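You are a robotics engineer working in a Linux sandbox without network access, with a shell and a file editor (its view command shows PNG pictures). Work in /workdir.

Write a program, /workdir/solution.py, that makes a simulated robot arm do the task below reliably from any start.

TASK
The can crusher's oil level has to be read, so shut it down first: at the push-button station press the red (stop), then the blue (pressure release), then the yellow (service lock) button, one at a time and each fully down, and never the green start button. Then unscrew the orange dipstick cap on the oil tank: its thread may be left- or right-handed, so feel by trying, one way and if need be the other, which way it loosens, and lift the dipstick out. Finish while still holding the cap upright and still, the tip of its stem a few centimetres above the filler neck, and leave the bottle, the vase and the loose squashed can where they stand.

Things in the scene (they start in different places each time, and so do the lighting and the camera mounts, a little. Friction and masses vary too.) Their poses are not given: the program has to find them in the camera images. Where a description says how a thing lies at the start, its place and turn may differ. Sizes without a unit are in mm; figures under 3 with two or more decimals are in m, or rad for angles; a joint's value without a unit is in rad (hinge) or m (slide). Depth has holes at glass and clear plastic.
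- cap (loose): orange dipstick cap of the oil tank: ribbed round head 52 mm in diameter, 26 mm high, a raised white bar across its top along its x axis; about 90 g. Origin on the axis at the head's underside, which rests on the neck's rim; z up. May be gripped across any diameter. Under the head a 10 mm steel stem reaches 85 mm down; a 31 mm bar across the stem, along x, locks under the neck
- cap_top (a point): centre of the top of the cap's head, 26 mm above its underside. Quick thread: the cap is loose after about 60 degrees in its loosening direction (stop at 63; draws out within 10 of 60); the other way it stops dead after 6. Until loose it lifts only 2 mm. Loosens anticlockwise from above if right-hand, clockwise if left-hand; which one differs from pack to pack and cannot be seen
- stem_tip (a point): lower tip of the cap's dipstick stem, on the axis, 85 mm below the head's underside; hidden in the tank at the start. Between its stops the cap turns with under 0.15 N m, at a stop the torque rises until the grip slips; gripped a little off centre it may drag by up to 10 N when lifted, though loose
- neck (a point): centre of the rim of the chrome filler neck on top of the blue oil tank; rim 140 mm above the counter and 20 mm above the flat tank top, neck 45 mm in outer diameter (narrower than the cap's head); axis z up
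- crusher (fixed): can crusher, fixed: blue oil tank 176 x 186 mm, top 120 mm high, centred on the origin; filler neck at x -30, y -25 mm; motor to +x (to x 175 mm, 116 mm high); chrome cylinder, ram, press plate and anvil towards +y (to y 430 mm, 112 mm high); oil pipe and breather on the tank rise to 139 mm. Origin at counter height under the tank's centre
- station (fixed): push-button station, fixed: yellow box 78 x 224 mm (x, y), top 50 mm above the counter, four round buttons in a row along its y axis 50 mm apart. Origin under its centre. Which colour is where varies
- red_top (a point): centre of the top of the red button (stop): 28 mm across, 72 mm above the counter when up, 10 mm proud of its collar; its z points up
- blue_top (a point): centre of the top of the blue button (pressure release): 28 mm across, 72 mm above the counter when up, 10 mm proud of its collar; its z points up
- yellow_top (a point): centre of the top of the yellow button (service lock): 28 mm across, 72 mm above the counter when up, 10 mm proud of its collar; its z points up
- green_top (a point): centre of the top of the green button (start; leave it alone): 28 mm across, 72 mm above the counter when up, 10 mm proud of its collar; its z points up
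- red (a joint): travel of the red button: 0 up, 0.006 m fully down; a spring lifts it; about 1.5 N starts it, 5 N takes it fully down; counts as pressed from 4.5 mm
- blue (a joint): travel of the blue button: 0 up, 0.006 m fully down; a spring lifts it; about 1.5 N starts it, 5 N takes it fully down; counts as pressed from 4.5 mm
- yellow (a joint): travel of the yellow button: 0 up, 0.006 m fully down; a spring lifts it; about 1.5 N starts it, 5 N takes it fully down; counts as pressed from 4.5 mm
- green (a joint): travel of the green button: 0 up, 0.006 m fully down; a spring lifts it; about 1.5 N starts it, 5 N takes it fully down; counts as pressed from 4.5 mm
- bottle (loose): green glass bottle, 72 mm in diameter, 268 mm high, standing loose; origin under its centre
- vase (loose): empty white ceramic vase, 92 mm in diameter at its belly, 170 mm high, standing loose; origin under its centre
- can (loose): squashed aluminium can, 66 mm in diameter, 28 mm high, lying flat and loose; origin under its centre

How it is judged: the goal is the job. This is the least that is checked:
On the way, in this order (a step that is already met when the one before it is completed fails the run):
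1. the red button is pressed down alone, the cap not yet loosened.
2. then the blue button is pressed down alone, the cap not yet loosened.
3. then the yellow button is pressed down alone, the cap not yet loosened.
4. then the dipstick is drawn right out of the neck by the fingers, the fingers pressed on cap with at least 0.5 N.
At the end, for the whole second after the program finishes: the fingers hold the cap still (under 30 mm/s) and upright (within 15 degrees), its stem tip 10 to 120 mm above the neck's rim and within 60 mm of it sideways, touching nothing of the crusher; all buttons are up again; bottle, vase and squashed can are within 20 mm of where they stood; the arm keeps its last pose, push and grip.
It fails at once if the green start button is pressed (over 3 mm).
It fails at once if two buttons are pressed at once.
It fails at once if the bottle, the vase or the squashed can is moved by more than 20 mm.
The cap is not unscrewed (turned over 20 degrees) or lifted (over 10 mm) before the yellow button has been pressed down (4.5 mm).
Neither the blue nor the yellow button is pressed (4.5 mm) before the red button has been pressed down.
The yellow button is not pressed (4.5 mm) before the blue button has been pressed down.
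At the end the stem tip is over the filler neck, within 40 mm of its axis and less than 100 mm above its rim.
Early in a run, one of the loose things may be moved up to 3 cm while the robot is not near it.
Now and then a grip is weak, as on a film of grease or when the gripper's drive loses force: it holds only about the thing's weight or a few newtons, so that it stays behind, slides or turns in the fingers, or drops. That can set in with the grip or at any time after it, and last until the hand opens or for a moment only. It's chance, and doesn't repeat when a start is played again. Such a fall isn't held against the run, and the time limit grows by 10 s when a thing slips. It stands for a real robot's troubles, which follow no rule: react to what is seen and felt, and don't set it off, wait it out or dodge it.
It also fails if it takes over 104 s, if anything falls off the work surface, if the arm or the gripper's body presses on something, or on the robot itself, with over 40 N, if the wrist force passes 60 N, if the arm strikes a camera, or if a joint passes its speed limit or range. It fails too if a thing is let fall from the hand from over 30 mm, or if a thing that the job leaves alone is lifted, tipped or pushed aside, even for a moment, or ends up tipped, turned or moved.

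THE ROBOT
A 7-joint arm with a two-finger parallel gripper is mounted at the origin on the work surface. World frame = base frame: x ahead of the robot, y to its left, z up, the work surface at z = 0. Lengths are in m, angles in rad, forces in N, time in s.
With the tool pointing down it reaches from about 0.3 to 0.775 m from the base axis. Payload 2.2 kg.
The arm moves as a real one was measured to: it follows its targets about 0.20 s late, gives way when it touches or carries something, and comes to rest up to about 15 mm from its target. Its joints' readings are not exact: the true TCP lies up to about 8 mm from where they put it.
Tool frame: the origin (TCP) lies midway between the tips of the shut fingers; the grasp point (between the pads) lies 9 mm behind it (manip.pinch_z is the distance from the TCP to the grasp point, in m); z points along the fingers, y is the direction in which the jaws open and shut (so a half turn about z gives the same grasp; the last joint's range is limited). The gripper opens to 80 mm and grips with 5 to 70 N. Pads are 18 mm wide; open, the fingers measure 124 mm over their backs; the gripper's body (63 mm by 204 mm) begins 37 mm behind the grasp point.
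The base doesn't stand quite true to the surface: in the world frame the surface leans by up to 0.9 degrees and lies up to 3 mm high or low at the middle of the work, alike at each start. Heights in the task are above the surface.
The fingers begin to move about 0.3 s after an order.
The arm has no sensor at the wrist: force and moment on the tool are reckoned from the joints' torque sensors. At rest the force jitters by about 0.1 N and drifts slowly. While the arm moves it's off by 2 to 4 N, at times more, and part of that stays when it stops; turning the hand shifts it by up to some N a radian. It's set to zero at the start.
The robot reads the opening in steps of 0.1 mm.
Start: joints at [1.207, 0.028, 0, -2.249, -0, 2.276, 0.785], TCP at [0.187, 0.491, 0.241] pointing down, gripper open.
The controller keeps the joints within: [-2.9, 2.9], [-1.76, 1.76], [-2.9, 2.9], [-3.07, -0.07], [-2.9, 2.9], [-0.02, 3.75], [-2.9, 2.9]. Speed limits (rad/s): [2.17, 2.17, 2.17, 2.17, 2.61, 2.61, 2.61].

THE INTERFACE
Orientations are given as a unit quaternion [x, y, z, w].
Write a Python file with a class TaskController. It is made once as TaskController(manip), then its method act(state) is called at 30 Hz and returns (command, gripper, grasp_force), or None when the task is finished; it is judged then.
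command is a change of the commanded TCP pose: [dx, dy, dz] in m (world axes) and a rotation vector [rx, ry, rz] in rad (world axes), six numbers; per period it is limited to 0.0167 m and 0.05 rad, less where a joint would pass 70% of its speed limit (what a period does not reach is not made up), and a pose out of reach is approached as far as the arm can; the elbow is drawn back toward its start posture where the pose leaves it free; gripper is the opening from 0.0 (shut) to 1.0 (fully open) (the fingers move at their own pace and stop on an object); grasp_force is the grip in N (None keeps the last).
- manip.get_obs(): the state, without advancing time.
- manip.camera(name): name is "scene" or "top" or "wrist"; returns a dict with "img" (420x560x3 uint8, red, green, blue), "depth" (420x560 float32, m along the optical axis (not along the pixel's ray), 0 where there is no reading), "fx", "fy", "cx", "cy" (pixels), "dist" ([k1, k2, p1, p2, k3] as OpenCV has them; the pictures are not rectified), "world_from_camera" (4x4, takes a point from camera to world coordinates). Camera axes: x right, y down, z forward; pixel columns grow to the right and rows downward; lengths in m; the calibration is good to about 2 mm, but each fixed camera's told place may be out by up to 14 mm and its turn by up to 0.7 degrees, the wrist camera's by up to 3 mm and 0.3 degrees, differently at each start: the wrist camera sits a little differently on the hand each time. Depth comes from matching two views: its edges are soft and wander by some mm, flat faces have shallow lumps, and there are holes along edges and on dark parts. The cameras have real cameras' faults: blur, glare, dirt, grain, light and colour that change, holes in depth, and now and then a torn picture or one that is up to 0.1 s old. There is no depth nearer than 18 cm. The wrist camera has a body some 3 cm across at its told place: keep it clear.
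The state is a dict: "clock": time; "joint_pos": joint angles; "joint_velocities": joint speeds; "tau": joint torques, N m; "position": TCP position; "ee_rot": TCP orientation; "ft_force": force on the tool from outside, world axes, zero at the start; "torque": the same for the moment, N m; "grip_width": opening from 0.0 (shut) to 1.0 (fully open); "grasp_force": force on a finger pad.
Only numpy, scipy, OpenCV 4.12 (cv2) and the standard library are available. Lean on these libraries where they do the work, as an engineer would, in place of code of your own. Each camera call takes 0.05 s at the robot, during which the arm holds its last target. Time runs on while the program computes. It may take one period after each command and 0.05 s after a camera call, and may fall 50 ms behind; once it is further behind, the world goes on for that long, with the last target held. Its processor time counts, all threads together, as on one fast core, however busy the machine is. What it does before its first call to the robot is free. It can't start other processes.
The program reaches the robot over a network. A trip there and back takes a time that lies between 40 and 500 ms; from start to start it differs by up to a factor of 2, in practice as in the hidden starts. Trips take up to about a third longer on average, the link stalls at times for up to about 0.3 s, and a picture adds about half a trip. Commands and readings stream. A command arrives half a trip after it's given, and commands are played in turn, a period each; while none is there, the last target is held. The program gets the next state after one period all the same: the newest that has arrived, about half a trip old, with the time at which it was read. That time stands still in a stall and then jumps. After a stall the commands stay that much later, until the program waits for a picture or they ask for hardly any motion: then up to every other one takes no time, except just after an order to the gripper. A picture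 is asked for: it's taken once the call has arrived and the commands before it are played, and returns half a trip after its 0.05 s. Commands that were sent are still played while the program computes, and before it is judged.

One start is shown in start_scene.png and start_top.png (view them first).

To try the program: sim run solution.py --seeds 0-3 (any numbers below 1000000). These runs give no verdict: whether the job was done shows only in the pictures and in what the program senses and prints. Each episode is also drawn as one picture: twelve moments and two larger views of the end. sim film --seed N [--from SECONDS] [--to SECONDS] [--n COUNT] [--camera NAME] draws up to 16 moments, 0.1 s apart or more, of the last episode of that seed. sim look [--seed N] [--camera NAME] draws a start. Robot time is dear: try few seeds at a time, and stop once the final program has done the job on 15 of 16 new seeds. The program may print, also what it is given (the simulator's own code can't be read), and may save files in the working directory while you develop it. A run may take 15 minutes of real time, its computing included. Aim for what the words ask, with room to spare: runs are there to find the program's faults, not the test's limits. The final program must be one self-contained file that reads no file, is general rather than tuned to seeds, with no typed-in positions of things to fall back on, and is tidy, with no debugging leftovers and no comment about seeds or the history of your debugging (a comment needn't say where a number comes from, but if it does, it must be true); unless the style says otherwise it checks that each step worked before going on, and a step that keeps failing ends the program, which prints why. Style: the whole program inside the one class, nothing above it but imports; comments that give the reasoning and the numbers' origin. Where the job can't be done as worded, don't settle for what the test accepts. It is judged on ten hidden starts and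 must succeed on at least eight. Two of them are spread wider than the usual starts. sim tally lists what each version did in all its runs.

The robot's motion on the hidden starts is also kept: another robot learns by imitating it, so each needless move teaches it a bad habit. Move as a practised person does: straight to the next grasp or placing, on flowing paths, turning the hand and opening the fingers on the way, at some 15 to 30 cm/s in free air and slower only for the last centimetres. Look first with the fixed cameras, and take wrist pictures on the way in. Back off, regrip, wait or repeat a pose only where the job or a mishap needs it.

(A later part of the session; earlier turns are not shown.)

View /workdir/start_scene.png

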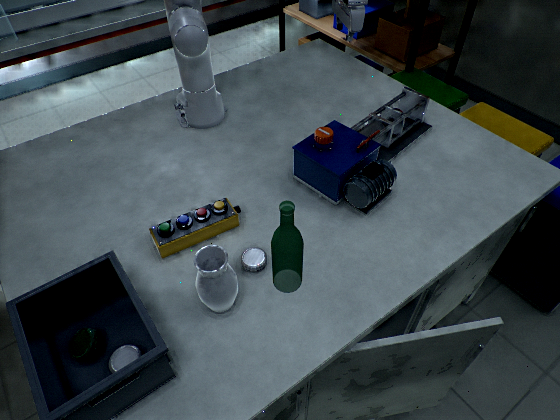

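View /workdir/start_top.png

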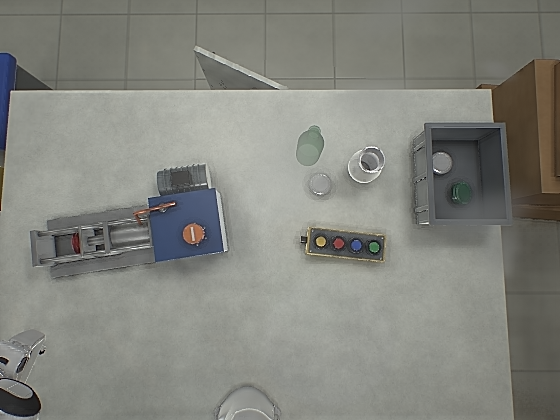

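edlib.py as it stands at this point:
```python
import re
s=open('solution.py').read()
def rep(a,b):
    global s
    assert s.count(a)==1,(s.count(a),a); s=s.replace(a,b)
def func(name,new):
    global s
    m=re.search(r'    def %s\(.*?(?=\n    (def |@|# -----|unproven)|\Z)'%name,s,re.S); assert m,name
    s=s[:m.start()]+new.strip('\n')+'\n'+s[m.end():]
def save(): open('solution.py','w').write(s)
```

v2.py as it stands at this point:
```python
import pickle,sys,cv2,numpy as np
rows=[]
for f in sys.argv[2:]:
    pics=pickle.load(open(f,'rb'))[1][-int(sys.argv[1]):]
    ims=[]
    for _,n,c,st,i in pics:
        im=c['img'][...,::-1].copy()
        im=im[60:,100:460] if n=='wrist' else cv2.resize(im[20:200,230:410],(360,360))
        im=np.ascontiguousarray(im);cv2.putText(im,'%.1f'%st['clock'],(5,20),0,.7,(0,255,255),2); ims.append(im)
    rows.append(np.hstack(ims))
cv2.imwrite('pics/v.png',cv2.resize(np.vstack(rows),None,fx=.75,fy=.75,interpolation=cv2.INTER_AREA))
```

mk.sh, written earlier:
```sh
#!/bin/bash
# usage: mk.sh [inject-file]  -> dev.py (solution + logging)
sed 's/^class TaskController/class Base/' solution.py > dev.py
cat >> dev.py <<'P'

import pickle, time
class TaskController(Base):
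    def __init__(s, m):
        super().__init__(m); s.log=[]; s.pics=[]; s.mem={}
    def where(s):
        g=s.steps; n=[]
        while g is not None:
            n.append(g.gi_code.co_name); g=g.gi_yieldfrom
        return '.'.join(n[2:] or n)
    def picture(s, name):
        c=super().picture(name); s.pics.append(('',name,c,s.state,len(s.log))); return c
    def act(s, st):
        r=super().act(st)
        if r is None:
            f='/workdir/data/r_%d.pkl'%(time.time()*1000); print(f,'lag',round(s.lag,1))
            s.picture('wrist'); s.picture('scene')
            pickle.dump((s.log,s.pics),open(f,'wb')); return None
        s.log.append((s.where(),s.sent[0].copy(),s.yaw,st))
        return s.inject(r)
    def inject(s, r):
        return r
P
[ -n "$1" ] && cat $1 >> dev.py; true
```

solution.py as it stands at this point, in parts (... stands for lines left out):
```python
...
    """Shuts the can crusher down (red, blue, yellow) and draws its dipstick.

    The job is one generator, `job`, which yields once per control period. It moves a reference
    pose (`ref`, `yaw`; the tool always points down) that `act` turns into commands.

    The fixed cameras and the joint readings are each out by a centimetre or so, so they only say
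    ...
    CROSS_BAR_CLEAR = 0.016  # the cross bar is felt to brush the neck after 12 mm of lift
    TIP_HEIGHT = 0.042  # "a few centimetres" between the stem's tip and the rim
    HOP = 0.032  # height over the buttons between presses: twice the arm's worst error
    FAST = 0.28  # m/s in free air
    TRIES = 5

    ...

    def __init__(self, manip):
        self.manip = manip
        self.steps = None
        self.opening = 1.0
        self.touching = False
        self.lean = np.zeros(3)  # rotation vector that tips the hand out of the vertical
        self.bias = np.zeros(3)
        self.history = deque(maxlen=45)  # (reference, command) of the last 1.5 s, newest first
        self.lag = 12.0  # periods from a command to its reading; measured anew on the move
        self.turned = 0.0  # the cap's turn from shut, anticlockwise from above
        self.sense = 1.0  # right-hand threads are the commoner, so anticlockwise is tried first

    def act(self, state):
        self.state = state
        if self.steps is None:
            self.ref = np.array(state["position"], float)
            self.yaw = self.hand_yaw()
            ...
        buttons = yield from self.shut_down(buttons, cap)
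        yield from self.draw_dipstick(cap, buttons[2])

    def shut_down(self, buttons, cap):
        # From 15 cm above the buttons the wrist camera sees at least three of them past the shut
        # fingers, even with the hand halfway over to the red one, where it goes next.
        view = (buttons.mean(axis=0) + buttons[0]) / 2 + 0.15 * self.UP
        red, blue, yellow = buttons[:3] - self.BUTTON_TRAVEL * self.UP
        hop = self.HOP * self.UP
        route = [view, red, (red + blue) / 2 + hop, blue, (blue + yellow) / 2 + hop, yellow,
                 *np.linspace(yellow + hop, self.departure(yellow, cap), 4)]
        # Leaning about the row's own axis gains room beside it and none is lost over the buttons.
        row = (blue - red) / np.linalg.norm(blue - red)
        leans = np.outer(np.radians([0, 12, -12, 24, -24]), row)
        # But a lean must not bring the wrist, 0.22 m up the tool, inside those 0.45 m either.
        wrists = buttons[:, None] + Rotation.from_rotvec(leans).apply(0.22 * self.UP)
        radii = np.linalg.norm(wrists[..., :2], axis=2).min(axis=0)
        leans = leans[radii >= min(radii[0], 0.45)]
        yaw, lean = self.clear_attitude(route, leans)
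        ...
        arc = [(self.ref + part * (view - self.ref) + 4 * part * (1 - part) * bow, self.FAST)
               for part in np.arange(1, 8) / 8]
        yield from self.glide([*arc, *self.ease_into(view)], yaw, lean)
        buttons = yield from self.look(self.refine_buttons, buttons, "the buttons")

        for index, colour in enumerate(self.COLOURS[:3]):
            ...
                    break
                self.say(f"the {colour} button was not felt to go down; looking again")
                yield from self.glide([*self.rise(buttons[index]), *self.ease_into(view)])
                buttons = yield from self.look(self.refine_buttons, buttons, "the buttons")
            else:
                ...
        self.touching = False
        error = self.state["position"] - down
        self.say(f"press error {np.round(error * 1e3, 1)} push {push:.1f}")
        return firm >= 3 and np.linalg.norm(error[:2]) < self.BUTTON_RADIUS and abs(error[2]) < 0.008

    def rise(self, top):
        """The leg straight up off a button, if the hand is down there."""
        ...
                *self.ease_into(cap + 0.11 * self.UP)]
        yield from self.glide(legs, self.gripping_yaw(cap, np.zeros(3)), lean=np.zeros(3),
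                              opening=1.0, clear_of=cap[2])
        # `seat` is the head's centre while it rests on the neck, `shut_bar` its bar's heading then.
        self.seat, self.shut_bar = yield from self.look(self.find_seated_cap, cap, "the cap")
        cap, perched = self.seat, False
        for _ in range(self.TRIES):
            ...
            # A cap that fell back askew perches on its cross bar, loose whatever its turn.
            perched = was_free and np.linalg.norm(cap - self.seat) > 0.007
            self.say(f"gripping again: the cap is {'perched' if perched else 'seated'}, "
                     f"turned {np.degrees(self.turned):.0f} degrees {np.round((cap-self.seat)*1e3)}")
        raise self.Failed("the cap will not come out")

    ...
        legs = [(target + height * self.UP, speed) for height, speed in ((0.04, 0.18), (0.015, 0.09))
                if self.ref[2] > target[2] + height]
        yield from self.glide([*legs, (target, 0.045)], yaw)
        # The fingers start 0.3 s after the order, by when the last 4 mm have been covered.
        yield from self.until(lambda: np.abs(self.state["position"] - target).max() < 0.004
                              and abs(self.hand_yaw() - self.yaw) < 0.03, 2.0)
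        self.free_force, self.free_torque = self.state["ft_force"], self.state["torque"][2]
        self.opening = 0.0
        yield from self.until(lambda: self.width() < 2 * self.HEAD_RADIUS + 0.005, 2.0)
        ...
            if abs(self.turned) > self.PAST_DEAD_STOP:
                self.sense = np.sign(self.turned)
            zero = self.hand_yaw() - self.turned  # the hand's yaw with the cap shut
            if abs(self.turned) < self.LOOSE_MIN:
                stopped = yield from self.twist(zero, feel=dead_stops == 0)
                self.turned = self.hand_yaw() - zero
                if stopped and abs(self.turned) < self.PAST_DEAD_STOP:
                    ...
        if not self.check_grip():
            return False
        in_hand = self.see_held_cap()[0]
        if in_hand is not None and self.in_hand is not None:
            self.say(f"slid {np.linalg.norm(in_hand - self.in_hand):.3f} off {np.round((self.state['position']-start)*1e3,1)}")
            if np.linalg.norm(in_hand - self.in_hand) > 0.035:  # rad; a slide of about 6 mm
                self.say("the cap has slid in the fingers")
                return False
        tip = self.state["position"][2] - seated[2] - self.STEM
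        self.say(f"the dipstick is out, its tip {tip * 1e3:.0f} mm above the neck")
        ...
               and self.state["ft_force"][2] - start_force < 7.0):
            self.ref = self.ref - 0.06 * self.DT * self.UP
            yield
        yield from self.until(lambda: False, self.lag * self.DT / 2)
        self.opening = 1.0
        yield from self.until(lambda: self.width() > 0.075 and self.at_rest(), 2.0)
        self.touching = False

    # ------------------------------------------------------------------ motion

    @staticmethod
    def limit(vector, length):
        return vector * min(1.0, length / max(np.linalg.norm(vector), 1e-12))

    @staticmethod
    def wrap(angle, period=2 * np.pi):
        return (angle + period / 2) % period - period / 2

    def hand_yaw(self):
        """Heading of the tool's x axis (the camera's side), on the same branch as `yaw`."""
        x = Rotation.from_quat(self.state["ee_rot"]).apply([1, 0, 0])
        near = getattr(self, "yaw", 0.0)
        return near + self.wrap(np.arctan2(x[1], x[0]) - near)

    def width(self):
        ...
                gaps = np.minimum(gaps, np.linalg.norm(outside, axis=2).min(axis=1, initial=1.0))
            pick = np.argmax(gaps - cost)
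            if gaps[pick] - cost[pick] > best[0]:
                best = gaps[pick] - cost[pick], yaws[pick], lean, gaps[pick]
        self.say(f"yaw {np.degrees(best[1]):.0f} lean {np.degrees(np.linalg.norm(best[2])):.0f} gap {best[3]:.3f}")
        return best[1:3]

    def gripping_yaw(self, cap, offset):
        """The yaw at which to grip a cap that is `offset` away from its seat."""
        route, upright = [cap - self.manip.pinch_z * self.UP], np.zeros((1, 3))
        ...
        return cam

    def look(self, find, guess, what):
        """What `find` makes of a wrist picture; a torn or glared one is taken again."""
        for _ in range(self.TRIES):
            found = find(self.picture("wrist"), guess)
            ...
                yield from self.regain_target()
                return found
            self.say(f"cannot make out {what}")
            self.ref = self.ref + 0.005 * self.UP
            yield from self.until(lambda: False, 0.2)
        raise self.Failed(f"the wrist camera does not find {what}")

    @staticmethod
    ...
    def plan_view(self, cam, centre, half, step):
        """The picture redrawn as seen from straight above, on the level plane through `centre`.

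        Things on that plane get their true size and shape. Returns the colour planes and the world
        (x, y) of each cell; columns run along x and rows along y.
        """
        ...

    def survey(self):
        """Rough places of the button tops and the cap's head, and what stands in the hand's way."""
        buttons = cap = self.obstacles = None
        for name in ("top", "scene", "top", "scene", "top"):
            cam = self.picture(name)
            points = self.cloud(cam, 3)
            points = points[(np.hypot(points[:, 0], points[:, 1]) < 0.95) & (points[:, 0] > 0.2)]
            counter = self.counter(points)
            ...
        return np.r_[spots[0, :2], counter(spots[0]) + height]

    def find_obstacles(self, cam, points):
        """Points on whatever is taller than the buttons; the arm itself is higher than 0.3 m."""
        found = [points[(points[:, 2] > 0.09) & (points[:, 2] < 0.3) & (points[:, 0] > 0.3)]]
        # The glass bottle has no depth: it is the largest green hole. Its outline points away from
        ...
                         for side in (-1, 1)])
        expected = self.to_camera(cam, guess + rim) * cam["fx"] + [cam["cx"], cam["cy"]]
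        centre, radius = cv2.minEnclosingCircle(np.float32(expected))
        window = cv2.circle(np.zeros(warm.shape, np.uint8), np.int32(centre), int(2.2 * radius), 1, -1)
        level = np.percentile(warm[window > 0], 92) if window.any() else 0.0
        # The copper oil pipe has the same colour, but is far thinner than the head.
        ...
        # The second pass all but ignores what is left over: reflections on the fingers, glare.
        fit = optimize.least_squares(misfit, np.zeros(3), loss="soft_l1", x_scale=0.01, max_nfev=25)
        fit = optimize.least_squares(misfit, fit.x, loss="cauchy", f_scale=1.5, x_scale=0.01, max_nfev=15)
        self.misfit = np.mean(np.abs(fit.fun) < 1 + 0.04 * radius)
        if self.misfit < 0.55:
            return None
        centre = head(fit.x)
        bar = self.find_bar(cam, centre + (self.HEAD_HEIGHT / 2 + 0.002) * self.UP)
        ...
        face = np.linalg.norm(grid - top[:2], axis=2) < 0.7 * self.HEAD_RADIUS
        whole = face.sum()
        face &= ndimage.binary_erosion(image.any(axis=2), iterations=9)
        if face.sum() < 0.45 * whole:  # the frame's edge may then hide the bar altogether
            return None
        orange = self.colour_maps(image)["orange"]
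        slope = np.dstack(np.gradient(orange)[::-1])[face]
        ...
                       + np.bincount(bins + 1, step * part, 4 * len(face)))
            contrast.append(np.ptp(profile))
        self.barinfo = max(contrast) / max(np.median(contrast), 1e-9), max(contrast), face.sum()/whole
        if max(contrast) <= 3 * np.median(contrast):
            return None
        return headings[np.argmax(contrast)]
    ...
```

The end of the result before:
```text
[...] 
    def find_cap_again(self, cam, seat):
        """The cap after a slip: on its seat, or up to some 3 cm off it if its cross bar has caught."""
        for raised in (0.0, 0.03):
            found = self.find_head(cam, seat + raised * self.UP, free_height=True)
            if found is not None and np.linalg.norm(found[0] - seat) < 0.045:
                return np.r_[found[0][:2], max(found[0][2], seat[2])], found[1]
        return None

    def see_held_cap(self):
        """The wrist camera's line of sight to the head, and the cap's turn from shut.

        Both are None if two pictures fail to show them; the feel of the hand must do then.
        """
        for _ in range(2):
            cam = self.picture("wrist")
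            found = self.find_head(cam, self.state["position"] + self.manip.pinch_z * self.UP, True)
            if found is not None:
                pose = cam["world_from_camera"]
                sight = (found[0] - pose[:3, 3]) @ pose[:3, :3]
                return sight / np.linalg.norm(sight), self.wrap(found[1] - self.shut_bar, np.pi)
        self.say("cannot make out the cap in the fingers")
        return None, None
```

```bash
cd /workdir; cat > ed8.py <<'E'
from edlib import *
rep('''        if face.sum() < 0.45 * whole:  # the frame's edge may then hide the bar altogether
''','''        if face.sum() < 0.2 * whole:  # too much is beyond the frame's edge
''')
rep('''            self.ref = self.ref + 0.005 * self.UP
            yield from self.until(lambda: False, 0.2)
''','''            yield from self.glide([(self.ref + 0.01 * self.UP, 0.05)])
''')
rep("a torn or glared one is taken again.","a torn or glared one is retaken from a little higher.")
save()
E
python3 ed8.py; python3 t3.py 8 | cut -c1-130 | grep -E "0\.[2-4]\]|None|data"
```

```text
data/r_1799226510070.pkl
data/r_1799226587653.pkl
  19.8 (array([ -0.6,  -1.2, -18.1]), 'bar-yaw 8.7') misfit 0.953 [5.3 2.6 0.3] w 51.0 f 40.0
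  27.5 None misfit 0.688 -1 w 50.6 f 39.5
  28.8 (array([ -9.5,  -7.2, -12.6]), 'bar-yaw 82.6') misfit 0.740 [3.  0.4 0.2] w 80.0 f 0.0
  30.6 None misfit 0.732 -1 w 50.6 f 39.9
  32.0 None misfit 0.658 [2.7 2.3 0.5] w 80.0 f 0.0
  33.5 None misfit 0.750 -1 w 50.9 f 40.0
  35.5 (array([  6.9,  -2.5, -25.2]), 'bar-yaw -62.4') misfit 0.762 [6.  2.9 0.2] w 50.7 f 39.9
  35.8 (array([  6.8,  -2.4, -25.1]), 'bar-yaw -62.4') misfit 0.781 [6.1 2.9 0.2] w 50.7 f 39.9
data/r_1799226671944.pkl
  27.0 None misfit -1.000 -1 w 80.0 f 0.0
  27.4 None misfit -1.000 -1 w 80.0 f 0.0
  27.9 None misfit -1.000 -1 w 80.0 f 0.0
  28.4 None misfit -1.000 -1 w 80.0 f 0.0
  28.8 None misfit -1.000 -1 w 80.0 f 0.0
data/r_1799226679528.pkl
  28.9 None misfit 0.677 -1 w 51.8 f 39.2
  30.9 None misfit 0.565 -1 w 51.8 f 39.3
  31.1 None misfit 0.606 -1 w 51.8 f 39.3
data/r_1799226756130.pkl
  21.8 (array([ -0.4,   1.1, -10.3]), 'bar-yaw 83.0') misfit 0.714 [8.4 9.9 0.7] w 80.0 f 0.0
  29.7 (array([  2.6,   1. , -18.2]), 'bar-yaw -88.4') misfit 0.819 [6.4 8.3 0.4] w 51.0 f 39.9
  31.7 (array([  2. ,   1.1, -17.9]), 'bar-yaw -89.3') misfit 0.752 [7.2 9.6 0.4] w 51.0 f 39.9
  31.9 (array([  2.1,   1.1, -18. ]), 'bar-yaw -89.3') misfit 0.758 [7.  9.3 0.4] w 51.0 f 39.9
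```

```bash
cd /workdir; cat > ed9.py <<'E'
from edlib import *
rep('if max(contrast) <= 3 * np.median(contrast):','if max(contrast) < max(3 * np.median(contrast), 1.2):  # a bar in view scores 2.5 or more')
save()
E
python3 ed9.py; sed -i 's/s.sense\*.6/s.sense*.25/' iC.py
for x in "B 14-15" "C 16-18"; do set -- $x; ./mk.sh i$1.py; sim run dev.py --seeds $2 | grep -v " pressed\|drawn" | tee -a o2.txt; done; python3 v2.py 6 $(grep -o 'data/r_.*pkl' o2.txt)
```

View /workdir/pics/v.png

```text
seed 14: ran (29.09 s, 0.36 s of it while the program computed)
  peaks (forces smoothed over 0.04 s; joint_speed as a share of its limit): {'wrist_N': 20.47, 'joint_speed': 0.3}
  printed:
      0.2 s  yaw 69 lean 0 gap 0.060
      3.8 s  fits [0.287 0.13  0.123 0.13 ] shift [  9. -15.]
      5.9 s  press error [ 0.8 -1.9  0.1] push 15.7
      8.8 s  press error [ 0.4  0.4 -1. ] push 15.9
     11.1 s  press error [-1.1 -1.4 -0.5] push 12.4
     11.1 s  yaw 69 lean 0 gap 0.060
     13.9 s  yaw 69 lean 0 gap 0.060
     16.2 s  grip error [-0.5  0.9 -0.7]
     17.1 s  dead stop anticlockwise
     19.6 s  cap turned -63 degrees, hand -59
     20.7 s  weak grip: 8 N at 52 mm
     22.8 s  gripping again: the cap is perched, turned -67 degrees [  0. -12.   2.]
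     22.8 s  yaw 1 lean 0 gap 0.060
     24.7 s  grip error [ 1.4 -0.1 -0.8]
     27.2 s  the dipstick is out, its tip 36 mm above the neck
    /workdir/data/r_1799226990050.pkl lag 12.1
seed 15: ran (28.66 s, 0.23 s of it while the program computed)
  peaks (forces smoothed over 0.04 s; joint_speed as a share of its limit): {'wrist_N': 17.99, 'joint_speed': 0.3}
  printed:
      0.1 s  yaw 69 lean 0 gap 0.060
      3.9 s  fits [0.077 0.184 0.148 0.102] shift [ 1. -9.]
      6.3 s  press error [ 0.7  0.8 -1.9] push 13.6
      9.1 s  press error [-1.6 -0.5 -0. ] push 9.9
     11.7 s  press error [-1.6  3.4 -0.9] push 10.9
     11.7 s  yaw 69 lean 0 gap 0.060
     14.6 s  yaw 69 lean 0 gap 0.060
     16.8 s  grip error [ 1.  -0.   0.1]
     19.5 s  cap turned 59 degrees, hand 59
     20.7 s  weak grip: 2 N at 52 mm
     22.7 s  gripping again: the cap is seated, turned 59 degrees [-3.  1.  5.]
     22.7 s  yaw 130 lean 0 gap 0.060
     24.5 s  grip error [ 1.3  0.4 -0.4]
     24.7 s  cap turned 61 degrees, hand 59
     26.9 s  slid 0.003 off [  0.5  -0.2 120.1]
     26.9 s  the dipstick is out, its tip 35 mm above the neck
    /workdir/data/r_1799226991828.pkl lag 12.1
2 run
seed 16: ran (32.18 s, 0.31 s of it while the program computed)
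  peaks (forces smoothed over 0.04 s; joint_speed as a share of its limit): {'wrist_N': 20.95, 'joint_speed': 0.3}
  printed:
      0.1 s  yaw -11 lean 12 gap 0.052
      3.7 s  fits [0.238 0.144 0.161 0.125] shift [13.  7.]
      6.0 s  press error [ 0.7 -0.2 -2. ] push 15.2
      8.9 s  press error [ 0.5  0.  -4. ] push 11.3
     11.3 s  press error [-2.7 -0.7 -2.7] push 12.2
     11.3 s  yaw -11 lean 0 gap 0.060
     13.7 s  yaw -11 lean 0 gap 0.060
     15.9 s  grip error [ 1.  -0.1 -0.2]
     16.8 s  dead stop anticlockwise
     19.2 s  cap turned -59 degrees, hand -59
     21.3 s  slid 0.007 off [ 1.700e+00 -1.000e-01  1.207e+02]
     21.3 s  the dipstick is out, its tip 36 mm above the neck
     26.0 s  gripping again: the cap is seated, turned -56 degrees [0. 1. 0.]
     26.0 s  yaw -57 lean 0 gap 0.060
     28.1 s  grip error [ 0.2 -0.2 -0.1]
     28.3 s  cap turned -55 degrees, hand -56
     30.4 s  slid 0.010 off [-3.000e-01  1.000e-01  1.209e+02]
     30.4 s  the dipstick is out, its tip 36 mm above the neck
    /workdir/data/r_1799227053732.pkl lag 10.7
seed 17: ran (33.89 s, 0.33 s of it while the program computed)
  peaks (forces smoothed over 0.04 s; joint_speed as a share of its limit): {'wrist_N': 18.32, 'joint_speed': 0.45}
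  printed:
      0.2 s  yaw 139 lean 0 gap 0.045
      4.4 s  fits [0.247 0.132 0.133 0.145] shift [ 14. -17.]
      7.0 s  press error [ 1.8 -0.  -1.9] push 13.3
     10.0 s  press error [-3.  -0.2 -0.1] push 9.4
     12.4 s  press error [-1.   3.  -0.6] push 11.2
     12.4 s  yaw 129 lean 0 gap 0.060
     15.1 s  yaw 129 lean 0 gap 0.060
     17.4 s  grip error [ 0.4 -0.3  0.5]
     20.1 s  cap turned 59 degrees, hand 59
     22.8 s  slid 0.001 off [  1.5   0.3 121.2]
     22.8 s  the dipstick is out, its tip 36 mm above the neck
     27.7 s  gripping again: the cap is seated, turned 58 degrees [ 1. -3.  0.]
     27.7 s  yaw 176 lean 0 gap 0.060
     29.8 s  grip error [0.6 0.2 0.1]
     30.0 s  cap turned 57 degrees, hand 58
     32.1 s  slid 0.005 off [ -1.2  -0.2 121.1]
     32.1 s  the dipstick is out, its tip 36 mm above the neck
    /workdir/data/r_1799227056712.pkl lag 10.9
seed 18: ran (33.72 s, 0.23 s of it while the program computed)
  peaks (forces smoothed over 0.04 s; joint_speed as a share of its limit): {'wrist_N': 16.2, 'joint_speed': 0.43}
  printed:
      0.2 s  yaw 129 lean 0 gap 0.060
      4.6 s  fits [0.161 0.085 0.095 0.08 ] shift [  0. -13.]
      7.1 s  press error [-0.3  0.5 -2.2] push 14.3
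      9.8 s  press error [-2.3 -0.  -0. ] push 11.1
     12.3 s  press error [ 0.2  2.2 -0.7] push 11.3
     12.3 s  yaw 129 lean 0 gap 0.060
     15.0 s  yaw 129 lean 0 gap 0.060
     17.2 s  grip error [ 0.  -0.   0.3]
     20.0 s  cap turned 57 degrees, hand 59
     22.3 s  slid 0.001 off [  0.4  -0.  121.2]
     22.3 s  the dipstick is out, its tip 36 mm above the neck
     27.3 s  gripping again: the cap is seated, turned 55 degrees [4. 1. 0.]
     27.3 s  yaw 176 lean 0 gap 0.060
     29.4 s  grip error [ 0.6  0.2 -0. ]
     29.7 s  cap turned 54 degrees, hand 55
     31.9 s  slid 0.002 off [ -0.8  -0.2 121.7]
     31.9 s  the dipstick is out, its tip 37 mm above the neck
    /workdir/data/r_1799227056522.pkl lag 13.2
3 run
```

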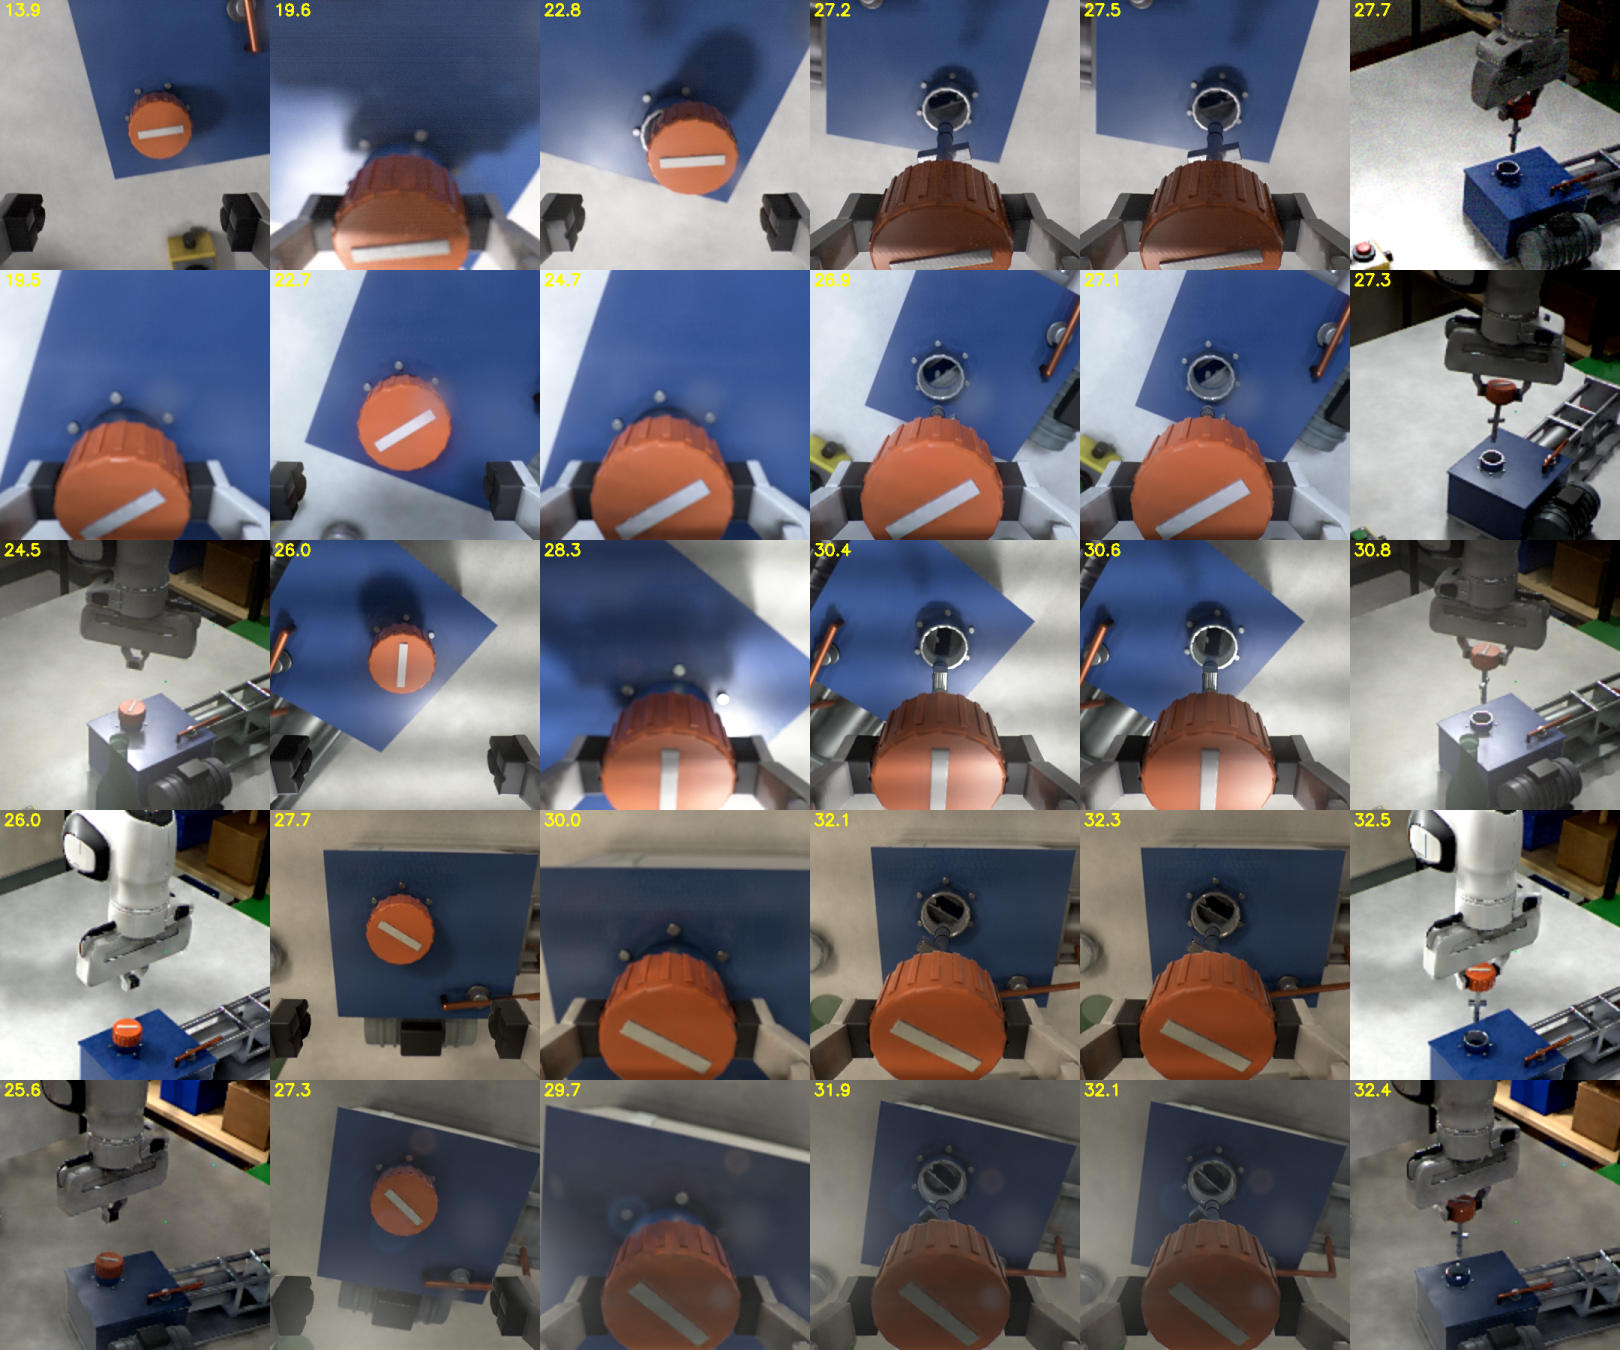

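```bash
cd /workdir; cat > ed10.py <<'E'
from edlib import *
import edlib,re
for pat in [r' *self\.say\(f"press error.*\n', r' *self\.say\(f"grip error.*\n', r' *self\.say\(f"fits .*\n', r' *self\.say\(f"slid .*\n', r' *self\.say\(f"yaw .*\n', r' *self\.barinfo = .*\n']:
    edlib.s,n=re.subn(pat,'',edlib.s); assert n==1,pat
rep(' degrees {np.round((cap-self.seat)*1e3)}")',' degrees")')
rep('''        self.misfit = np.mean(np.abs(fit.fun) < 1 + 0.04 * radius)
        if self.misfit < 0.55:
''','''        if np.mean(np.abs(fit.fun) < 1 + 0.04 * radius) < 0.55:  # most of it must fit to a millimetre
''')
rep('yaws[pick], lean, gaps[pick]','yaws[pick], lean'); rep('return best[1:3]','return best[1:]')
rep('''pose (`ref`, `yaw`; the tool always points down) that `act` turns into commands.''','''pose (`ref`, `yaw`, `lean`) that `act` turns into commands.''')
rep('''    FAST = 0.28''','''    INNER = 0.45  # with the wrist much nearer the base than this, the elbow swings over too fast
    FAST = 0.28''')
rep('''        self.steps = None
        self.opening = 1.0
        self.touching = False
        self.lean = np.zeros(3)  # rotation vector that tips the hand out of the vertical
        self.bias = np.zeros(3)
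''','''        self.state = self.steps = None
        self.ref = None  # where the TCP should be
        self.yaw = 0.0  # heading of the tool's x axis, which is the wrist camera's side
        self.lean = np.zeros(3)  # rotation vector that tips the hand out of the vertical
        self.opening = 1.0
        self.sent = None  # (position, rotation): the robot's target, the sum of all commands
        self.bias = np.zeros(3)  # added to `ref` to cancel the arm's friction
        self.touching = False
''')
rep('''        self.turned = 0.0  #''','''        self.obstacles = None
        self.seat = None  # centre of the cap's head while it rests on the neck
        self.shut_bar = None  # heading of the cap's white bar before it was turned
        self.turned = 0.0  #''')
rep('''so anticlockwise is tried first
''','''so anticlockwise is tried first
        # Noted at each grip: the readings in free air, the TCP's height, the head as the wrist sees it.
        self.free_force = self.free_torque = self.grip_height = self.in_hand = None
        cv2.setNumThreads(1)  # all threads' time counts, so more of them only add overhead
''')
rep('''        # `seat` is the head's centre while it rests on the neck, `shut_bar` its bar's heading then.
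''','')
rep('''        """Heading of the tool's x axis (the camera's side), on the same branch as `yaw`."""''','''        """The yaw as read, within half a turn of the ordered one."""''')
rep('''        near = getattr(self, "yaw", 0.0)
        return near + self.wrap(np.arctan2(x[1], x[0]) - near)''','''        return self.yaw + self.wrap(np.arctan2(x[1], x[0]) - self.yaw)''')
rep('''    @staticmethod
    def attitude(yaw, lean):
        return Rotation.from_rotvec(lean) * Rotation.from_euler("xz", np.c_[np.pi + 0 * yaw, yaw].squeeze())
''','''    def attitude(self, yaw, lean):
        """The tool's rotation for a yaw (or an array of them) and a lean."""
        heading = Rotation.from_rotvec(np.multiply.outer(yaw, self.UP))
        return Rotation.from_rotvec(lean) * heading * Rotation.from_rotvec([np.pi, 0, 0])
''')
S=edlib.s;a=S.index('    def shut_down(');b=S.index('        buttons = yield from self.look(self.refine_buttons')
edlib.s=S[:a]+'''    def shut_down(self, buttons, cap):
        """Press red, blue and yellow. Returns the button tops as the wrist camera found them."""
        # From 15 cm above the buttons the wrist camera sees at least three of them past the shut
        # fingers, even with the hand halfway over to the red one, where it goes next.
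        view = (buttons.mean(axis=0) + buttons[0]) / 2 + 0.15 * self.UP
        # The way there bows around the base and over the cap, as far as it has to.
        middle = (self.ref + view) / 2
        bow = np.r_[middle[:2] * max(self.INNER / np.linalg.norm(middle[:2]) - 1, 0.0),
                    max(cap[2] + 0.08 - middle[2], 0.0)]
        arc = [(self.ref + part * (view - self.ref) + 4 * part * (1 - part) * bow, self.FAST)
               for part in np.arange(1, 8) / 8]
        yaw, lean = self.pressing_attitude(view, buttons, cap)
        yield from self.glide([*arc, *self.ease_into(view)], yaw, lean, opening=0.0)
'''+S[b:]
rep('''    def gripping_yaw(''','''    def pressing_attitude(self, view, buttons, cap):
        """One yaw and lean for all three presses; vase, bottle and bin may stand close by."""
        red, blue, yellow = buttons[:3] - self.BUTTON_TRAVEL * self.UP
        hop = self.HOP * self.UP
        route = [view, red, (red + blue) / 2 + hop, blue, (blue + yellow) / 2 + hop, yellow,
                 *np.linspace(yellow + hop, self.departure(yellow, cap), 4)]
        # Leaning about the row's own axis gains room beside it and loses none over the buttons.
        # At 24 degrees the fingertips' low edge is still on the button.
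        row = (blue - red) / np.linalg.norm(blue - red)
        leans = np.outer(np.radians([0, 12, -12, 24, -24]), row)
        # But the lean must not bring the wrist, 0.22 m up the tool, too near the base.
        wrists = buttons[:, None] + Rotation.from_rotvec(leans).apply(0.22 * self.UP)
        radii = np.linalg.norm(wrists[..., :2], axis=2).min(axis=0)
        return self.clear_attitude(route, leans[radii >= min(radii[0], self.INNER)])

    def gripping_yaw(''')
rep('''        return firm >= 3 and np.linalg.norm(error[:2]) < self.BUTTON_RADIUS and abs(error[2]) < 0.008
''','''        # Heights from depth are good to about 5 mm; the box's top would stop the hand 16 mm lower.
        return firm >= 3 and np.linalg.norm(error[:2]) < self.BUTTON_RADIUS and abs(error[2]) < 0.01
''')
rep('''        # The fingers start 0.3 s after the order, by when the last 4 mm have been covered.
        yield from self.until(lambda: np.abs(self.state["position"] - target).max() < 0.004
''','''        # The fingers start 0.3 s after the order, by when the last millimetres have been covered.
        yield from self.until(lambda: np.all(np.abs(self.state["position"] - target) < [0.004, 0.004, 0.007])
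''')
rep('self.state["ft_force"], self.state["torque"][2]','self.state["ft_force"].copy(), self.state["torque"][2]')
rep('            if abs(self.turned) < self.LOOSE_MIN:\n','            if abs(self.turned) < self.LOOSE - np.radians(3):\n')
rep('int(2.2 * radius)','int(2.5 * radius)')
rep('''        if in_hand is not None and self.in_hand is not None:
            if np.linalg.norm(in_hand - self.in_hand) > 0.035:  # rad; a slide of about 6 mm
                self.say("the cap has slid in the fingers")
                return False
''','''        # Seen from 115 mm at 45 degrees, a slide of 6 mm turns the line of sight by 0.035 rad.
        if in_hand is not None and self.in_hand is not None and np.linalg.norm(in_hand - self.in_hand) > 0.035:
            self.say("the cap has slid in the fingers")
            return False
''')
rep('''        yield from self.until(lambda: False, self.lag * self.DT / 2)
''','''        for _ in range(round(self.lag / 2)):  # the arm trails its target: let it set the cap down
            yield
''')
rep('''"""Points on whatever is taller than the buttons; the arm itself is higher than 0.3 m."""''','''"""Points on whatever is taller than the buttons, less the arm, which starts short of x = 0.3."""''')
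rep("Returns the colour planes and the world","Returns that picture and the world")
save()
E
python3 ed10.py; awk 'length>104{print FILENAME": "FNR": "length}' solution.py; sed -n 95,480p solution.py
```

```text
solution.py: 203: 109
solution.py: 302: 111
solution.py: 381: 107
solution.py: 508: 105
solution.py: 576: 105
solution.py: 614: 105
solution.py: 650: 105
solution.py: 723: 111
solution.py: 739: 106
        return np.r_[shift, turn], self.opening, self.GRIP_FORCE

    def say(self, text):
        print(f"{self.state['clock']:5.1f} s  {text}")

    # ------------------------------------------------------------------ the job

    def job(self):
        buttons, cap = self.survey()
        buttons = yield from self.shut_down(buttons, cap)
        yield from self.draw_dipstick(cap, buttons[2])

    def shut_down(self, buttons, cap):
        """Press red, blue and yellow. Returns the button tops as the wrist camera found them."""
        # From 15 cm above the buttons the wrist camera sees at least three of them past the shut
        # fingers, even with the hand halfway over to the red one, where it goes next.
        view = (buttons.mean(axis=0) + buttons[0]) / 2 + 0.15 * self.UP
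        # The way there bows around the base and over the cap, as far as it has to.
        middle = (self.ref + view) / 2
        bow = np.r_[middle[:2] * max(self.INNER / np.linalg.norm(middle[:2]) - 1, 0.0),
                    max(cap[2] + 0.08 - middle[2], 0.0)]
        arc = [(self.ref + part * (view - self.ref) + 4 * part * (1 - part) * bow, self.FAST)
               for part in np.arange(1, 8) / 8]
        yaw, lean = self.pressing_attitude(view, buttons, cap)
        yield from self.glide([*arc, *self.ease_into(view)], yaw, lean, opening=0.0)
        buttons = yield from self.look(self.refine_buttons, buttons, "the buttons")

        for index, colour in enumerate(self.COLOURS[:3]):
            for _ in range(self.TRIES):
                if (yield from self.press(buttons[index])):
                    break
                self.say(f"the {colour} button was not felt to go down; looking again")
                yield from self.glide([*self.rise(buttons[index]), *self.ease_into(view)])
                buttons = yield from self.look(self.refine_buttons, buttons, "the buttons")
            else:
                yield from self.glide(self.rise(buttons[index]))
                raise self.Failed(f"the {colour} button does not go down")
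            self.say(f"{colour} pressed")
        return buttons

    def press(self, top):
        """Hop over to a button and push it home. True if it bottomed where it should."""
        # A leaning hand touches with the edge of its 18 mm wide fingertips, ahead of the TCP.
        top = top + 0.009 * np.sin(np.linalg.norm(self.lean)) * self.UP
        down = top - self.BUTTON_TRAVEL * self.UP
        yield from self.glide([*self.rise(top), (top + self.HOP * self.UP, 0.2),
                               (top + 0.012 * self.UP, 0.08)], exit_speed=0.04)
        free_force, speed, firm = self.state["ft_force"][2], 0.04, 0
        # The arm gives way by over 1 mm per N, so its target has to go well below the button:
        # 12 mm about bottoms it, the rest is crept, and 35 mm keeps the push under 30 N.
        while firm < 3 and self.ref[2] > down[2] - 0.035:
            position, push = self.state["position"], self.state["ft_force"][2] - free_force
            self.touching = self.touching or position[2] < top[2] + 0.002
            off_centre = np.linalg.norm((position - top)[:2])
            if self.ref[2] < down[2] - 0.012:
                wanted = 0.012
            elif off_centre > 0.007 and not self.touching:
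                wanted = 0.015  # leaves the bias time to bring the fingertips over the centre
            else:
                wanted = 0.04
            speed += 0.3 * (wanted - speed)
            self.ref = self.ref - speed * self.DT * self.UP
            firm = firm + 1 if push > self.PRESS_FORCE else 0
            yield
        self.touching = False
        error = self.state["position"] - down
        # Heights from depth are good to about 5 mm; the box's top would stop the hand 16 mm lower.
        return firm >= 3 and np.linalg.norm(error[:2]) < self.BUTTON_RADIUS and abs(error[2]) < 0.01

    def rise(self, top):
        """The leg straight up off a button, if the hand is down there."""
        height = top[2] + self.HOP
        return [(np.r_[self.ref[:2], height], 0.15)] if self.ref[2] < height else []

    def departure(self, button, cap):
        """A point early on the way from the station to the cap, with the fingers above the cap."""
        return np.r_[0.65 * button[:2] + 0.35 * cap[:2], cap[2] + 0.07]

    def draw_dipstick(self, cap, last_button):
        # 11 cm above the cap the camera is far enough from the tank's top to read its depth.
        legs = [*self.rise(last_button), (self.departure(last_button, cap), self.FAST),
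                *self.ease_into(cap + 0.11 * self.UP)]
        yield from self.glide(legs, self.gripping_yaw(cap, np.zeros(3)), lean=np.zeros(3),
                              opening=1.0, clear_of=cap[2])
        self.seat, self.shut_bar = yield from self.look(self.find_seated_cap, cap, "the cap")
        cap, perched = self.seat, False
        for _ in range(self.TRIES):
            offset = cap - self.seat if perched else np.zeros(3)
            if ((yield from self.grip(cap, self.gripping_yaw(cap, offset)))
                    and (perched or (yield from self.unscrew())) and (yield from self.lift(offset))):
                return
            was_free = perched or self.ref[2] > self.grip_height + self.CROSS_BAR_CLEAR
            yield from self.let_go()
            cap, bar = yield from self.look(self.find_cap_again, self.seat, "the cap on its neck")
            self.turned = self.wrap(bar - self.shut_bar, np.pi)
            # A cap that fell back askew perches on its cross bar, loose whatever its turn.
            perched = was_free and np.linalg.norm(cap - self.seat) > 0.007
            self.say(f"gripping again: the cap is {'perched' if perched else 'seated'}, "
                     f"turned {np.degrees(self.turned):.0f} degrees")
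        raise self.Failed("the cap will not come out")

    def grip(self, cap, yaw):
        """Come down around the head, centre on it and close. True if it is firmly held."""
        target = cap - self.manip.pinch_z * self.UP
        legs = [(target + height * self.UP, speed) for height, speed in ((0.04, 0.18), (0.015, 0.09))
                if self.ref[2] > target[2] + height]
        yield from self.glide([*legs, (target, 0.045)], yaw)
        # The fingers start 0.3 s after the order, by when the last millimetres have been covered.
        yield from self.until(lambda: np.all(np.abs(self.state["position"] - target) < [0.004, 0.004, 0.007])
                              and abs(self.hand_yaw() - self.yaw) < 0.03, 2.0)
        self.free_force, self.free_torque = self.state["ft_force"].copy(), self.state["torque"][2]
        self.opening = 0.0
        yield from self.until(lambda: self.width() < 2 * self.HEAD_RADIUS + 0.005, 2.0)
        self.touching = True
        yield from self.until(self.holding, 0.3)  # the last millimetres, and the force building up
        self.grip_height, self.in_hand = self.state["position"][2], None
        return self.check_grip()

    def check_grip(self):
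        if not self.holding():
            self.say(f"weak grip: {self.state['grasp_force']:.0f} N at {self.width() * 1e3:.0f} mm")
        return self.holding()

    def unscrew(self):
        """Turn the cap loose, whichever way it goes. True once it has got there."""
        dead_stops = 0
        for _ in range(self.TRIES):
            if abs(self.turned) > self.PAST_DEAD_STOP:
                self.sense = np.sign(self.turned)
            zero = self.hand_yaw() - self.turned  # the hand's yaw with the cap shut
            if abs(self.turned) < self.LOOSE - np.radians(3):
                stopped = yield from self.twist(zero, feel=dead_stops == 0)
                self.turned = self.hand_yaw() - zero
                if stopped and abs(self.turned) < self.PAST_DEAD_STOP:
                    self.say(f"dead stop {'anticlockwise' if self.sense > 0 else 'clockwise'}")
                    dead_stops += 1
                    if dead_stops == 3:
                        raise self.Failed("the cap turns neither way")
                    self.sense = -self.sense
                    continue
                if stopped:  # take the load off the stop, or the cap would bind in the neck
                    self.yaw = self.hand_yaw() - self.sense * np.radians(5)
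                    yield from self.until(lambda: abs(self.hand_yaw() - self.yaw) < 0.02, 1.0)
            if not self.check_grip():
                return False
            # A cap that turns in the fingers feels just like one that unscrews, so look at its bar.
            self.in_hand, turned = self.see_held_cap()
            felt = self.hand_yaw() - zero
            self.turned = felt if turned is None else turned
            self.say(f"cap turned {np.degrees(self.turned):.0f} degrees, hand {np.degrees(felt):.0f}")
            if abs(felt - self.turned) > np.radians(10):
                self.say("the cap has turned in the fingers")
                return False
            if abs(self.turned) >= self.LOOSE_MIN:
                return self.check_grip()
        return False

    def twist(self, zero, feel):
        """Turn toward loose in the direction `sense`. True if a stop was felt on the way."""
        rate = 0.0
        for _ in range(round(6.0 / self.DT)):
            felt = self.sense * (self.hand_yaw() - zero)
            ordered = self.sense * (self.yaw - zero)
            torque = -self.sense * (self.state["torque"][2] - self.free_torque)
            if torque > self.STOP_TORQUE * (1.0 if felt < self.PAST_DEAD_STOP else 1.5):
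                return True
            if felt > self.LOOSE - np.radians(2) or not self.holding():
                break
            # The readings come about 0.4 s late. So the hand only feels its way toward 16 degrees
            # until it is known to have passed the place of the dead stop (6 degrees, plus play).
            feeling = feel and felt < np.radians(11.5)
            goal = np.radians(16) if feeling else self.LOOSE + np.radians(1)
            rate = min(rate + 3.0 * self.DT, 0.8, (3.0 if feeling else 6.0) * max(goal - ordered, 0.0))
            self.yaw += self.sense * rate * self.DT
            yield
        return False

    def lift(self, offset):
        """Draw the dipstick up the neck's axis. True if it ends above it, firm in the fingers.

        Kept exactly over the neck, a cap that slips falls back into it and can be gripped again.
        """
        start = self.state["position"].copy()
        seated = start - offset
        goal = seated[2] + self.STEM + self.TIP_HEIGHT
        speed, stuck, pulling = 0.0, 0, 0
        while self.ref[2] < goal - 0.001 and self.holding():
            # Until the cross bar is through, the target leads by at most 38 mm, about 20 N.
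            height = self.state["position"][2]
            self.touching = height < start[2] + self.CROSS_BAR_CLEAR
            room = (height + 0.038 if self.touching else goal) - self.ref[2]
            speed = min(speed + 0.4 * self.DT, 0.06 if self.touching else 0.16, np.sqrt(max(room, 0.0)))
            sideways = self.limit((seated - self.ref)[:2], 0.04 * self.DT)
            self.ref = self.ref + np.r_[sideways, speed * self.DT]
            stuck = stuck + 1 if room < 0.001 else 0
            pull = np.linalg.norm(self.state["ft_force"] - self.free_force)
            pulling = pulling + 1 if pull > self.PULL_LIMIT else 0  # a mere bump lasts one period
            if stuck * self.DT > 0.8 or pulling >= 3:
                self.say("the cap does not come up")
                self.ref = np.r_[self.ref[:2], height]
                return False
            yield
        yield from self.until(lambda: self.at_rest() or not self.holding(), 1.5)
        if not self.check_grip():
            return False
        in_hand = self.see_held_cap()[0]
        # Seen from 115 mm at 45 degrees, a slide of 6 mm turns the line of sight by 0.035 rad.
        if in_hand is not None and self.in_hand is not None and np.linalg.norm(in_hand - self.in_hand) > 0.035:
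            self.say("the cap has slid in the fingers")
            return False
        tip = self.state["position"][2] - seated[2] - self.STEM
        self.say(f"the dipstick is out, its tip {tip * 1e3:.0f} mm above the neck")
        return abs(tip - self.TIP_HEIGHT) < 0.02 and self.check_grip()

    def let_go(self):
        """Open the hand for a new grip, after lowering a cap that is still in it into the neck."""
        def in_fingers():  # by its head, however weakly, or pinched by an edge
            return (self.width() > 2 * self.HEAD_RADIUS - 0.005
                    or (self.width() > 0.004 and self.state["grasp_force"] > 0.2))

        start_force = max(self.state["ft_force"][2], self.free_force[2])
        while (self.ref[2] > self.grip_height and in_fingers()
               and self.state["ft_force"][2] - start_force < 7.0):
            self.ref = self.ref - 0.06 * self.DT * self.UP
            yield
        for _ in range(round(self.lag / 2)):  # the arm trails its target: let it set the cap down
            yield
        self.opening = 1.0
        yield from self.until(lambda: self.width() > 0.075 and self.at_rest(), 2.0)
        self.touching = False

    # ------------------------------------------------------------------ motion

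    @staticmethod
    def limit(vector, length):
        return vector * min(1.0, length / max(np.linalg.norm(vector), 1e-12))

    @staticmethod
    def wrap(angle, period=2 * np.pi):
        return (angle + period / 2) % period - period / 2

    def hand_yaw(self):
        """The yaw as read, within half a turn of the ordered one."""
        x = Rotation.from_quat(self.state["ee_rot"]).apply([1, 0, 0])
        return self.yaw + self.wrap(np.arctan2(x[1], x[0]) - self.yaw)

    def width(self):
        return 0.080 * self.state["grip_width"]

    def holding(self):
        return (abs(self.width() - 2 * self.HEAD_RADIUS) < 0.005
                and self.state["grasp_force"] > self.GRIP_FORCE / 2)

    def at_rest(self):
        return np.abs(self.state["joint_velocities"]).max() < 0.04

    def update_bias(self):
        """Cancel the several millimetres by which joint friction keeps the arm off its target.

        The reading is compared with the command that caused it, `lag` periods ago, so the delay
        cannot make the correction overshoot. The offset depends on the way the joints last moved:
        it is learnt in slow motion, forgotten in fast motion and frozen in contact.
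        """
        if self.touching:
            return
        refs, commands = np.array(self.history).transpose(1, 0, 2)
        position, then = self.state["position"], round(self.lag)
        speeds = np.abs(refs[then - 3] - refs[then + 3]) / (6 * self.DT)
        if np.linalg.norm(speeds) > 0.12:
            nearest = np.argmin(np.linalg.norm(commands - position, axis=1))
            self.lag += 0.1 * (np.clip(nearest, 5, 35) - self.lag)
        now = np.abs(self.ref - refs[0]) / self.DT
        for axes in ([0, 1], [2]):
            if np.linalg.norm(now[axes]) > 0.05:
                self.bias[axes] *= 0.85
            elif np.linalg.norm(speeds[axes]) < 0.03:
                offset = np.clip(commands[then] - position, -0.02, 0.02)
                self.bias[axes] += 0.2 * (offset - self.bias)[axes]

    def regain_target(self):
        """Make up for commands that the robot cut short at a joint's limit.

        They are lost for good, and show as a miss beyond what friction explains (15 mm, 2 degrees).
        """
        def astray():
            turn = Rotation.from_quat(self.state["ee_rot"]) * self.sent[1].inv()
            return np.linalg.norm(self.state["position"] - self.sent[0]) > 0.016 or turn.magnitude() > 0.05

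        yield from self.until(lambda: not astray(), 0.6)
        if astray():
            self.say("the arm is off its target; correcting")
            goal, lean = self.ref, self.lean
            self.sent = self.state["position"].copy(), Rotation.from_quat(self.state["ee_rot"])
            self.ref, self.bias = self.sent[0], np.zeros(3)
            self.lean = (self.sent[1] * self.attitude(self.yaw, np.zeros(3)).inv()).as_rotvec()
            yield from self.glide([(goal, 0.04)], lean=lean)

    def glide(self, legs, yaw=None, lean=None, opening=None, clear_of=-1.0, exit_speed=0.0):
        """Run through (point, speed) legs in one flowing move.

        The hand takes on `yaw`, `lean` and `opening` on the way: from when the TCP is higher than
        `clear_of` until the last leg. With an `exit_speed` the move ends still going down.
        """
        points = np.array([self.ref] + [point for point, _ in legs])
        durations = np.linalg.norm(np.diff(points, axis=0), axis=1) / [speed for _, speed in legs]
        times = np.r_[0.0, np.cumsum(np.maximum(durations, self.DT))]
        moments = np.linspace(0, times[-1], 50)
        begin = moments[np.argmax(np.interp(moments, times, points[:, 2]) > clear_of)]
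        end = max(times[max(len(legs) - 1, 1)], begin + self.DT)
        turn = 0.0 if yaw is None else yaw - self.yaw
        tip = 0.0 if lean is None else lean - self.lean
        # A mean turning rate of 0.6 rad/s leaves the last joint room for undoing the first's swing.
        stretch = max(1.0, np.hypot(turn, np.linalg.norm(tip)) / 0.6 / (end - begin))
        times, begin, end = times * stretch, begin * stretch, end * stretch
        # A moving average over 0.3 s rounds the corners and ramps the speed up and down.
        half = 4
        ticks = np.arange(1 - half, np.ceil(times[-1] / self.DT) + half + 1) * self.DT
        path = np.column_stack([np.interp(ticks, times, axis) for axis in points.T])
        path[:, 2] -= exit_speed * np.maximum(ticks - times[-1], 0.0)
        path = ndimage.uniform_filter1d(path, 2 * half + 1, axis=0, mode="nearest")
        share = np.clip((ticks - begin) / (end - begin), 0, 1)
        start_yaw, start_lean = self.yaw, self.lean
        for point, part in zip(path[:-half] if exit_speed else path, share**2 * (3 - 2 * share)):
            self.ref, self.yaw, self.lean = point, start_yaw + part * turn, start_lean + part * tip
            if opening is not None and part > 0:
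                self.opening = opening
            yield

    def ease_into(self, view):
        """Legs to a viewpoint. They end slowly, so that a late picture still fits its pose."""
        return [(view + 0.008 * self.UP, self.FAST), (view, 0.04)]

    def until(self, condition, seconds):
        for _ in range(round(seconds / self.DT)):
            if condition():
                return
            yield

    def attitude(self, yaw, lean):
        """The tool's rotation for a yaw (or an array of them) and a lean."""
        heading = Rotation.from_rotvec(np.multiply.outer(yaw, self.UP))
        return Rotation.from_rotvec(lean) * heading * Rotation.from_rotvec([np.pi, 0, 0])

    def clear_attitude(self, route, leans, sweep=(0.0,), yaws=None):
        """The yaw and lean that keep the hand clear of things along `route` for the least turning.

        The hand must also be free at each turn in `sweep`. 6 cm is clear enough: a loose thing may
        yet be moved by 3 cm, and the arm strays by up to half that.
        """
        # With the tool upright the last joint reads 0.785 + bearing - yaw. It stays 0.35 rad inside
        # its range of 2.9, and further for a lean, which can shift it by over twice its own angle.
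        bearings = np.add.outer([np.arctan2(y, x) for x, y, _ in route], sweep).ravel()
        all_yaws = self.yaw + np.radians(np.arange(-270, 271, 10)) if yaws is None else yaws
        last_joint = np.abs(0.785 + bearings - all_yaws[:, None]).max(axis=1)
        near = np.vstack([self.obstacles - place for place in route])
        near = near[(np.hypot(near[:, 0], near[:, 1]) < 0.17) & (near[:, 2] > 0.02)]
        near = np.unique(np.round(near / 0.008), axis=0) * 0.008
        best = (-np.inf,)
        for lean in leans:
            yaws = all_yaws[last_joint + 2.3 * np.linalg.norm(lean) < 2.55]
            cost = 0.004 * np.abs(yaws - self.yaw) + 0.025 * np.linalg.norm(lean)  # m of gap per rad
            if 0.06 - cost.min() < best[0]:
                continue
            gaps = np.full(len(yaws), 0.06)
            for turn, (centre, half_x, half_y, height) in itertools.product(sweep, self.HAND):
                local = near @ self.attitude(yaws + turn, lean).as_matrix()
                outside = np.abs(local[..., :2] - [centre, 0]) - [half_x, half_y]
                outside = np.maximum(np.dstack([outside, local[..., 2] + height]), 0)
                gaps = np.minimum(gaps, np.linalg.norm(outside, axis=2).min(axis=1, initial=1.0))
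            pick = np.argmax(gaps - cost)
            if gaps[pick] - cost[pick] > best[0]:
                best = gaps[pick] - cost[pick], yaws[pick], lean
        return best[1:]

    def pressing_attitude(self, view, buttons, cap):
        """One yaw and lean for all three presses; vase, bottle and bin may stand close by."""
        red, blue, yellow = buttons[:3] - self.BUTTON_TRAVEL * self.UP
        hop = self.HOP * self.UP
        route = [view, red, (red + blue) / 2 + hop, blue, (blue + yellow) / 2 + hop, yellow,
                 *np.linspace(yellow + hop, self.departure(yellow, cap), 4)]
        # Leaning about the row's own axis gains room beside it and loses none over the buttons.
        # At 24 degrees the fingertips' low edge is still on the button.
        row = (blue - red) / np.linalg.norm(blue - red)
        leans = np.outer(np.radians([0, 12, -12, 24, -24]), row)
        # But the lean must not bring the wrist, 0.22 m up the tool, too near the base.
        wrists = buttons[:, None] + Rotation.from_rotvec(leans).apply(0.22 * self.UP)
```

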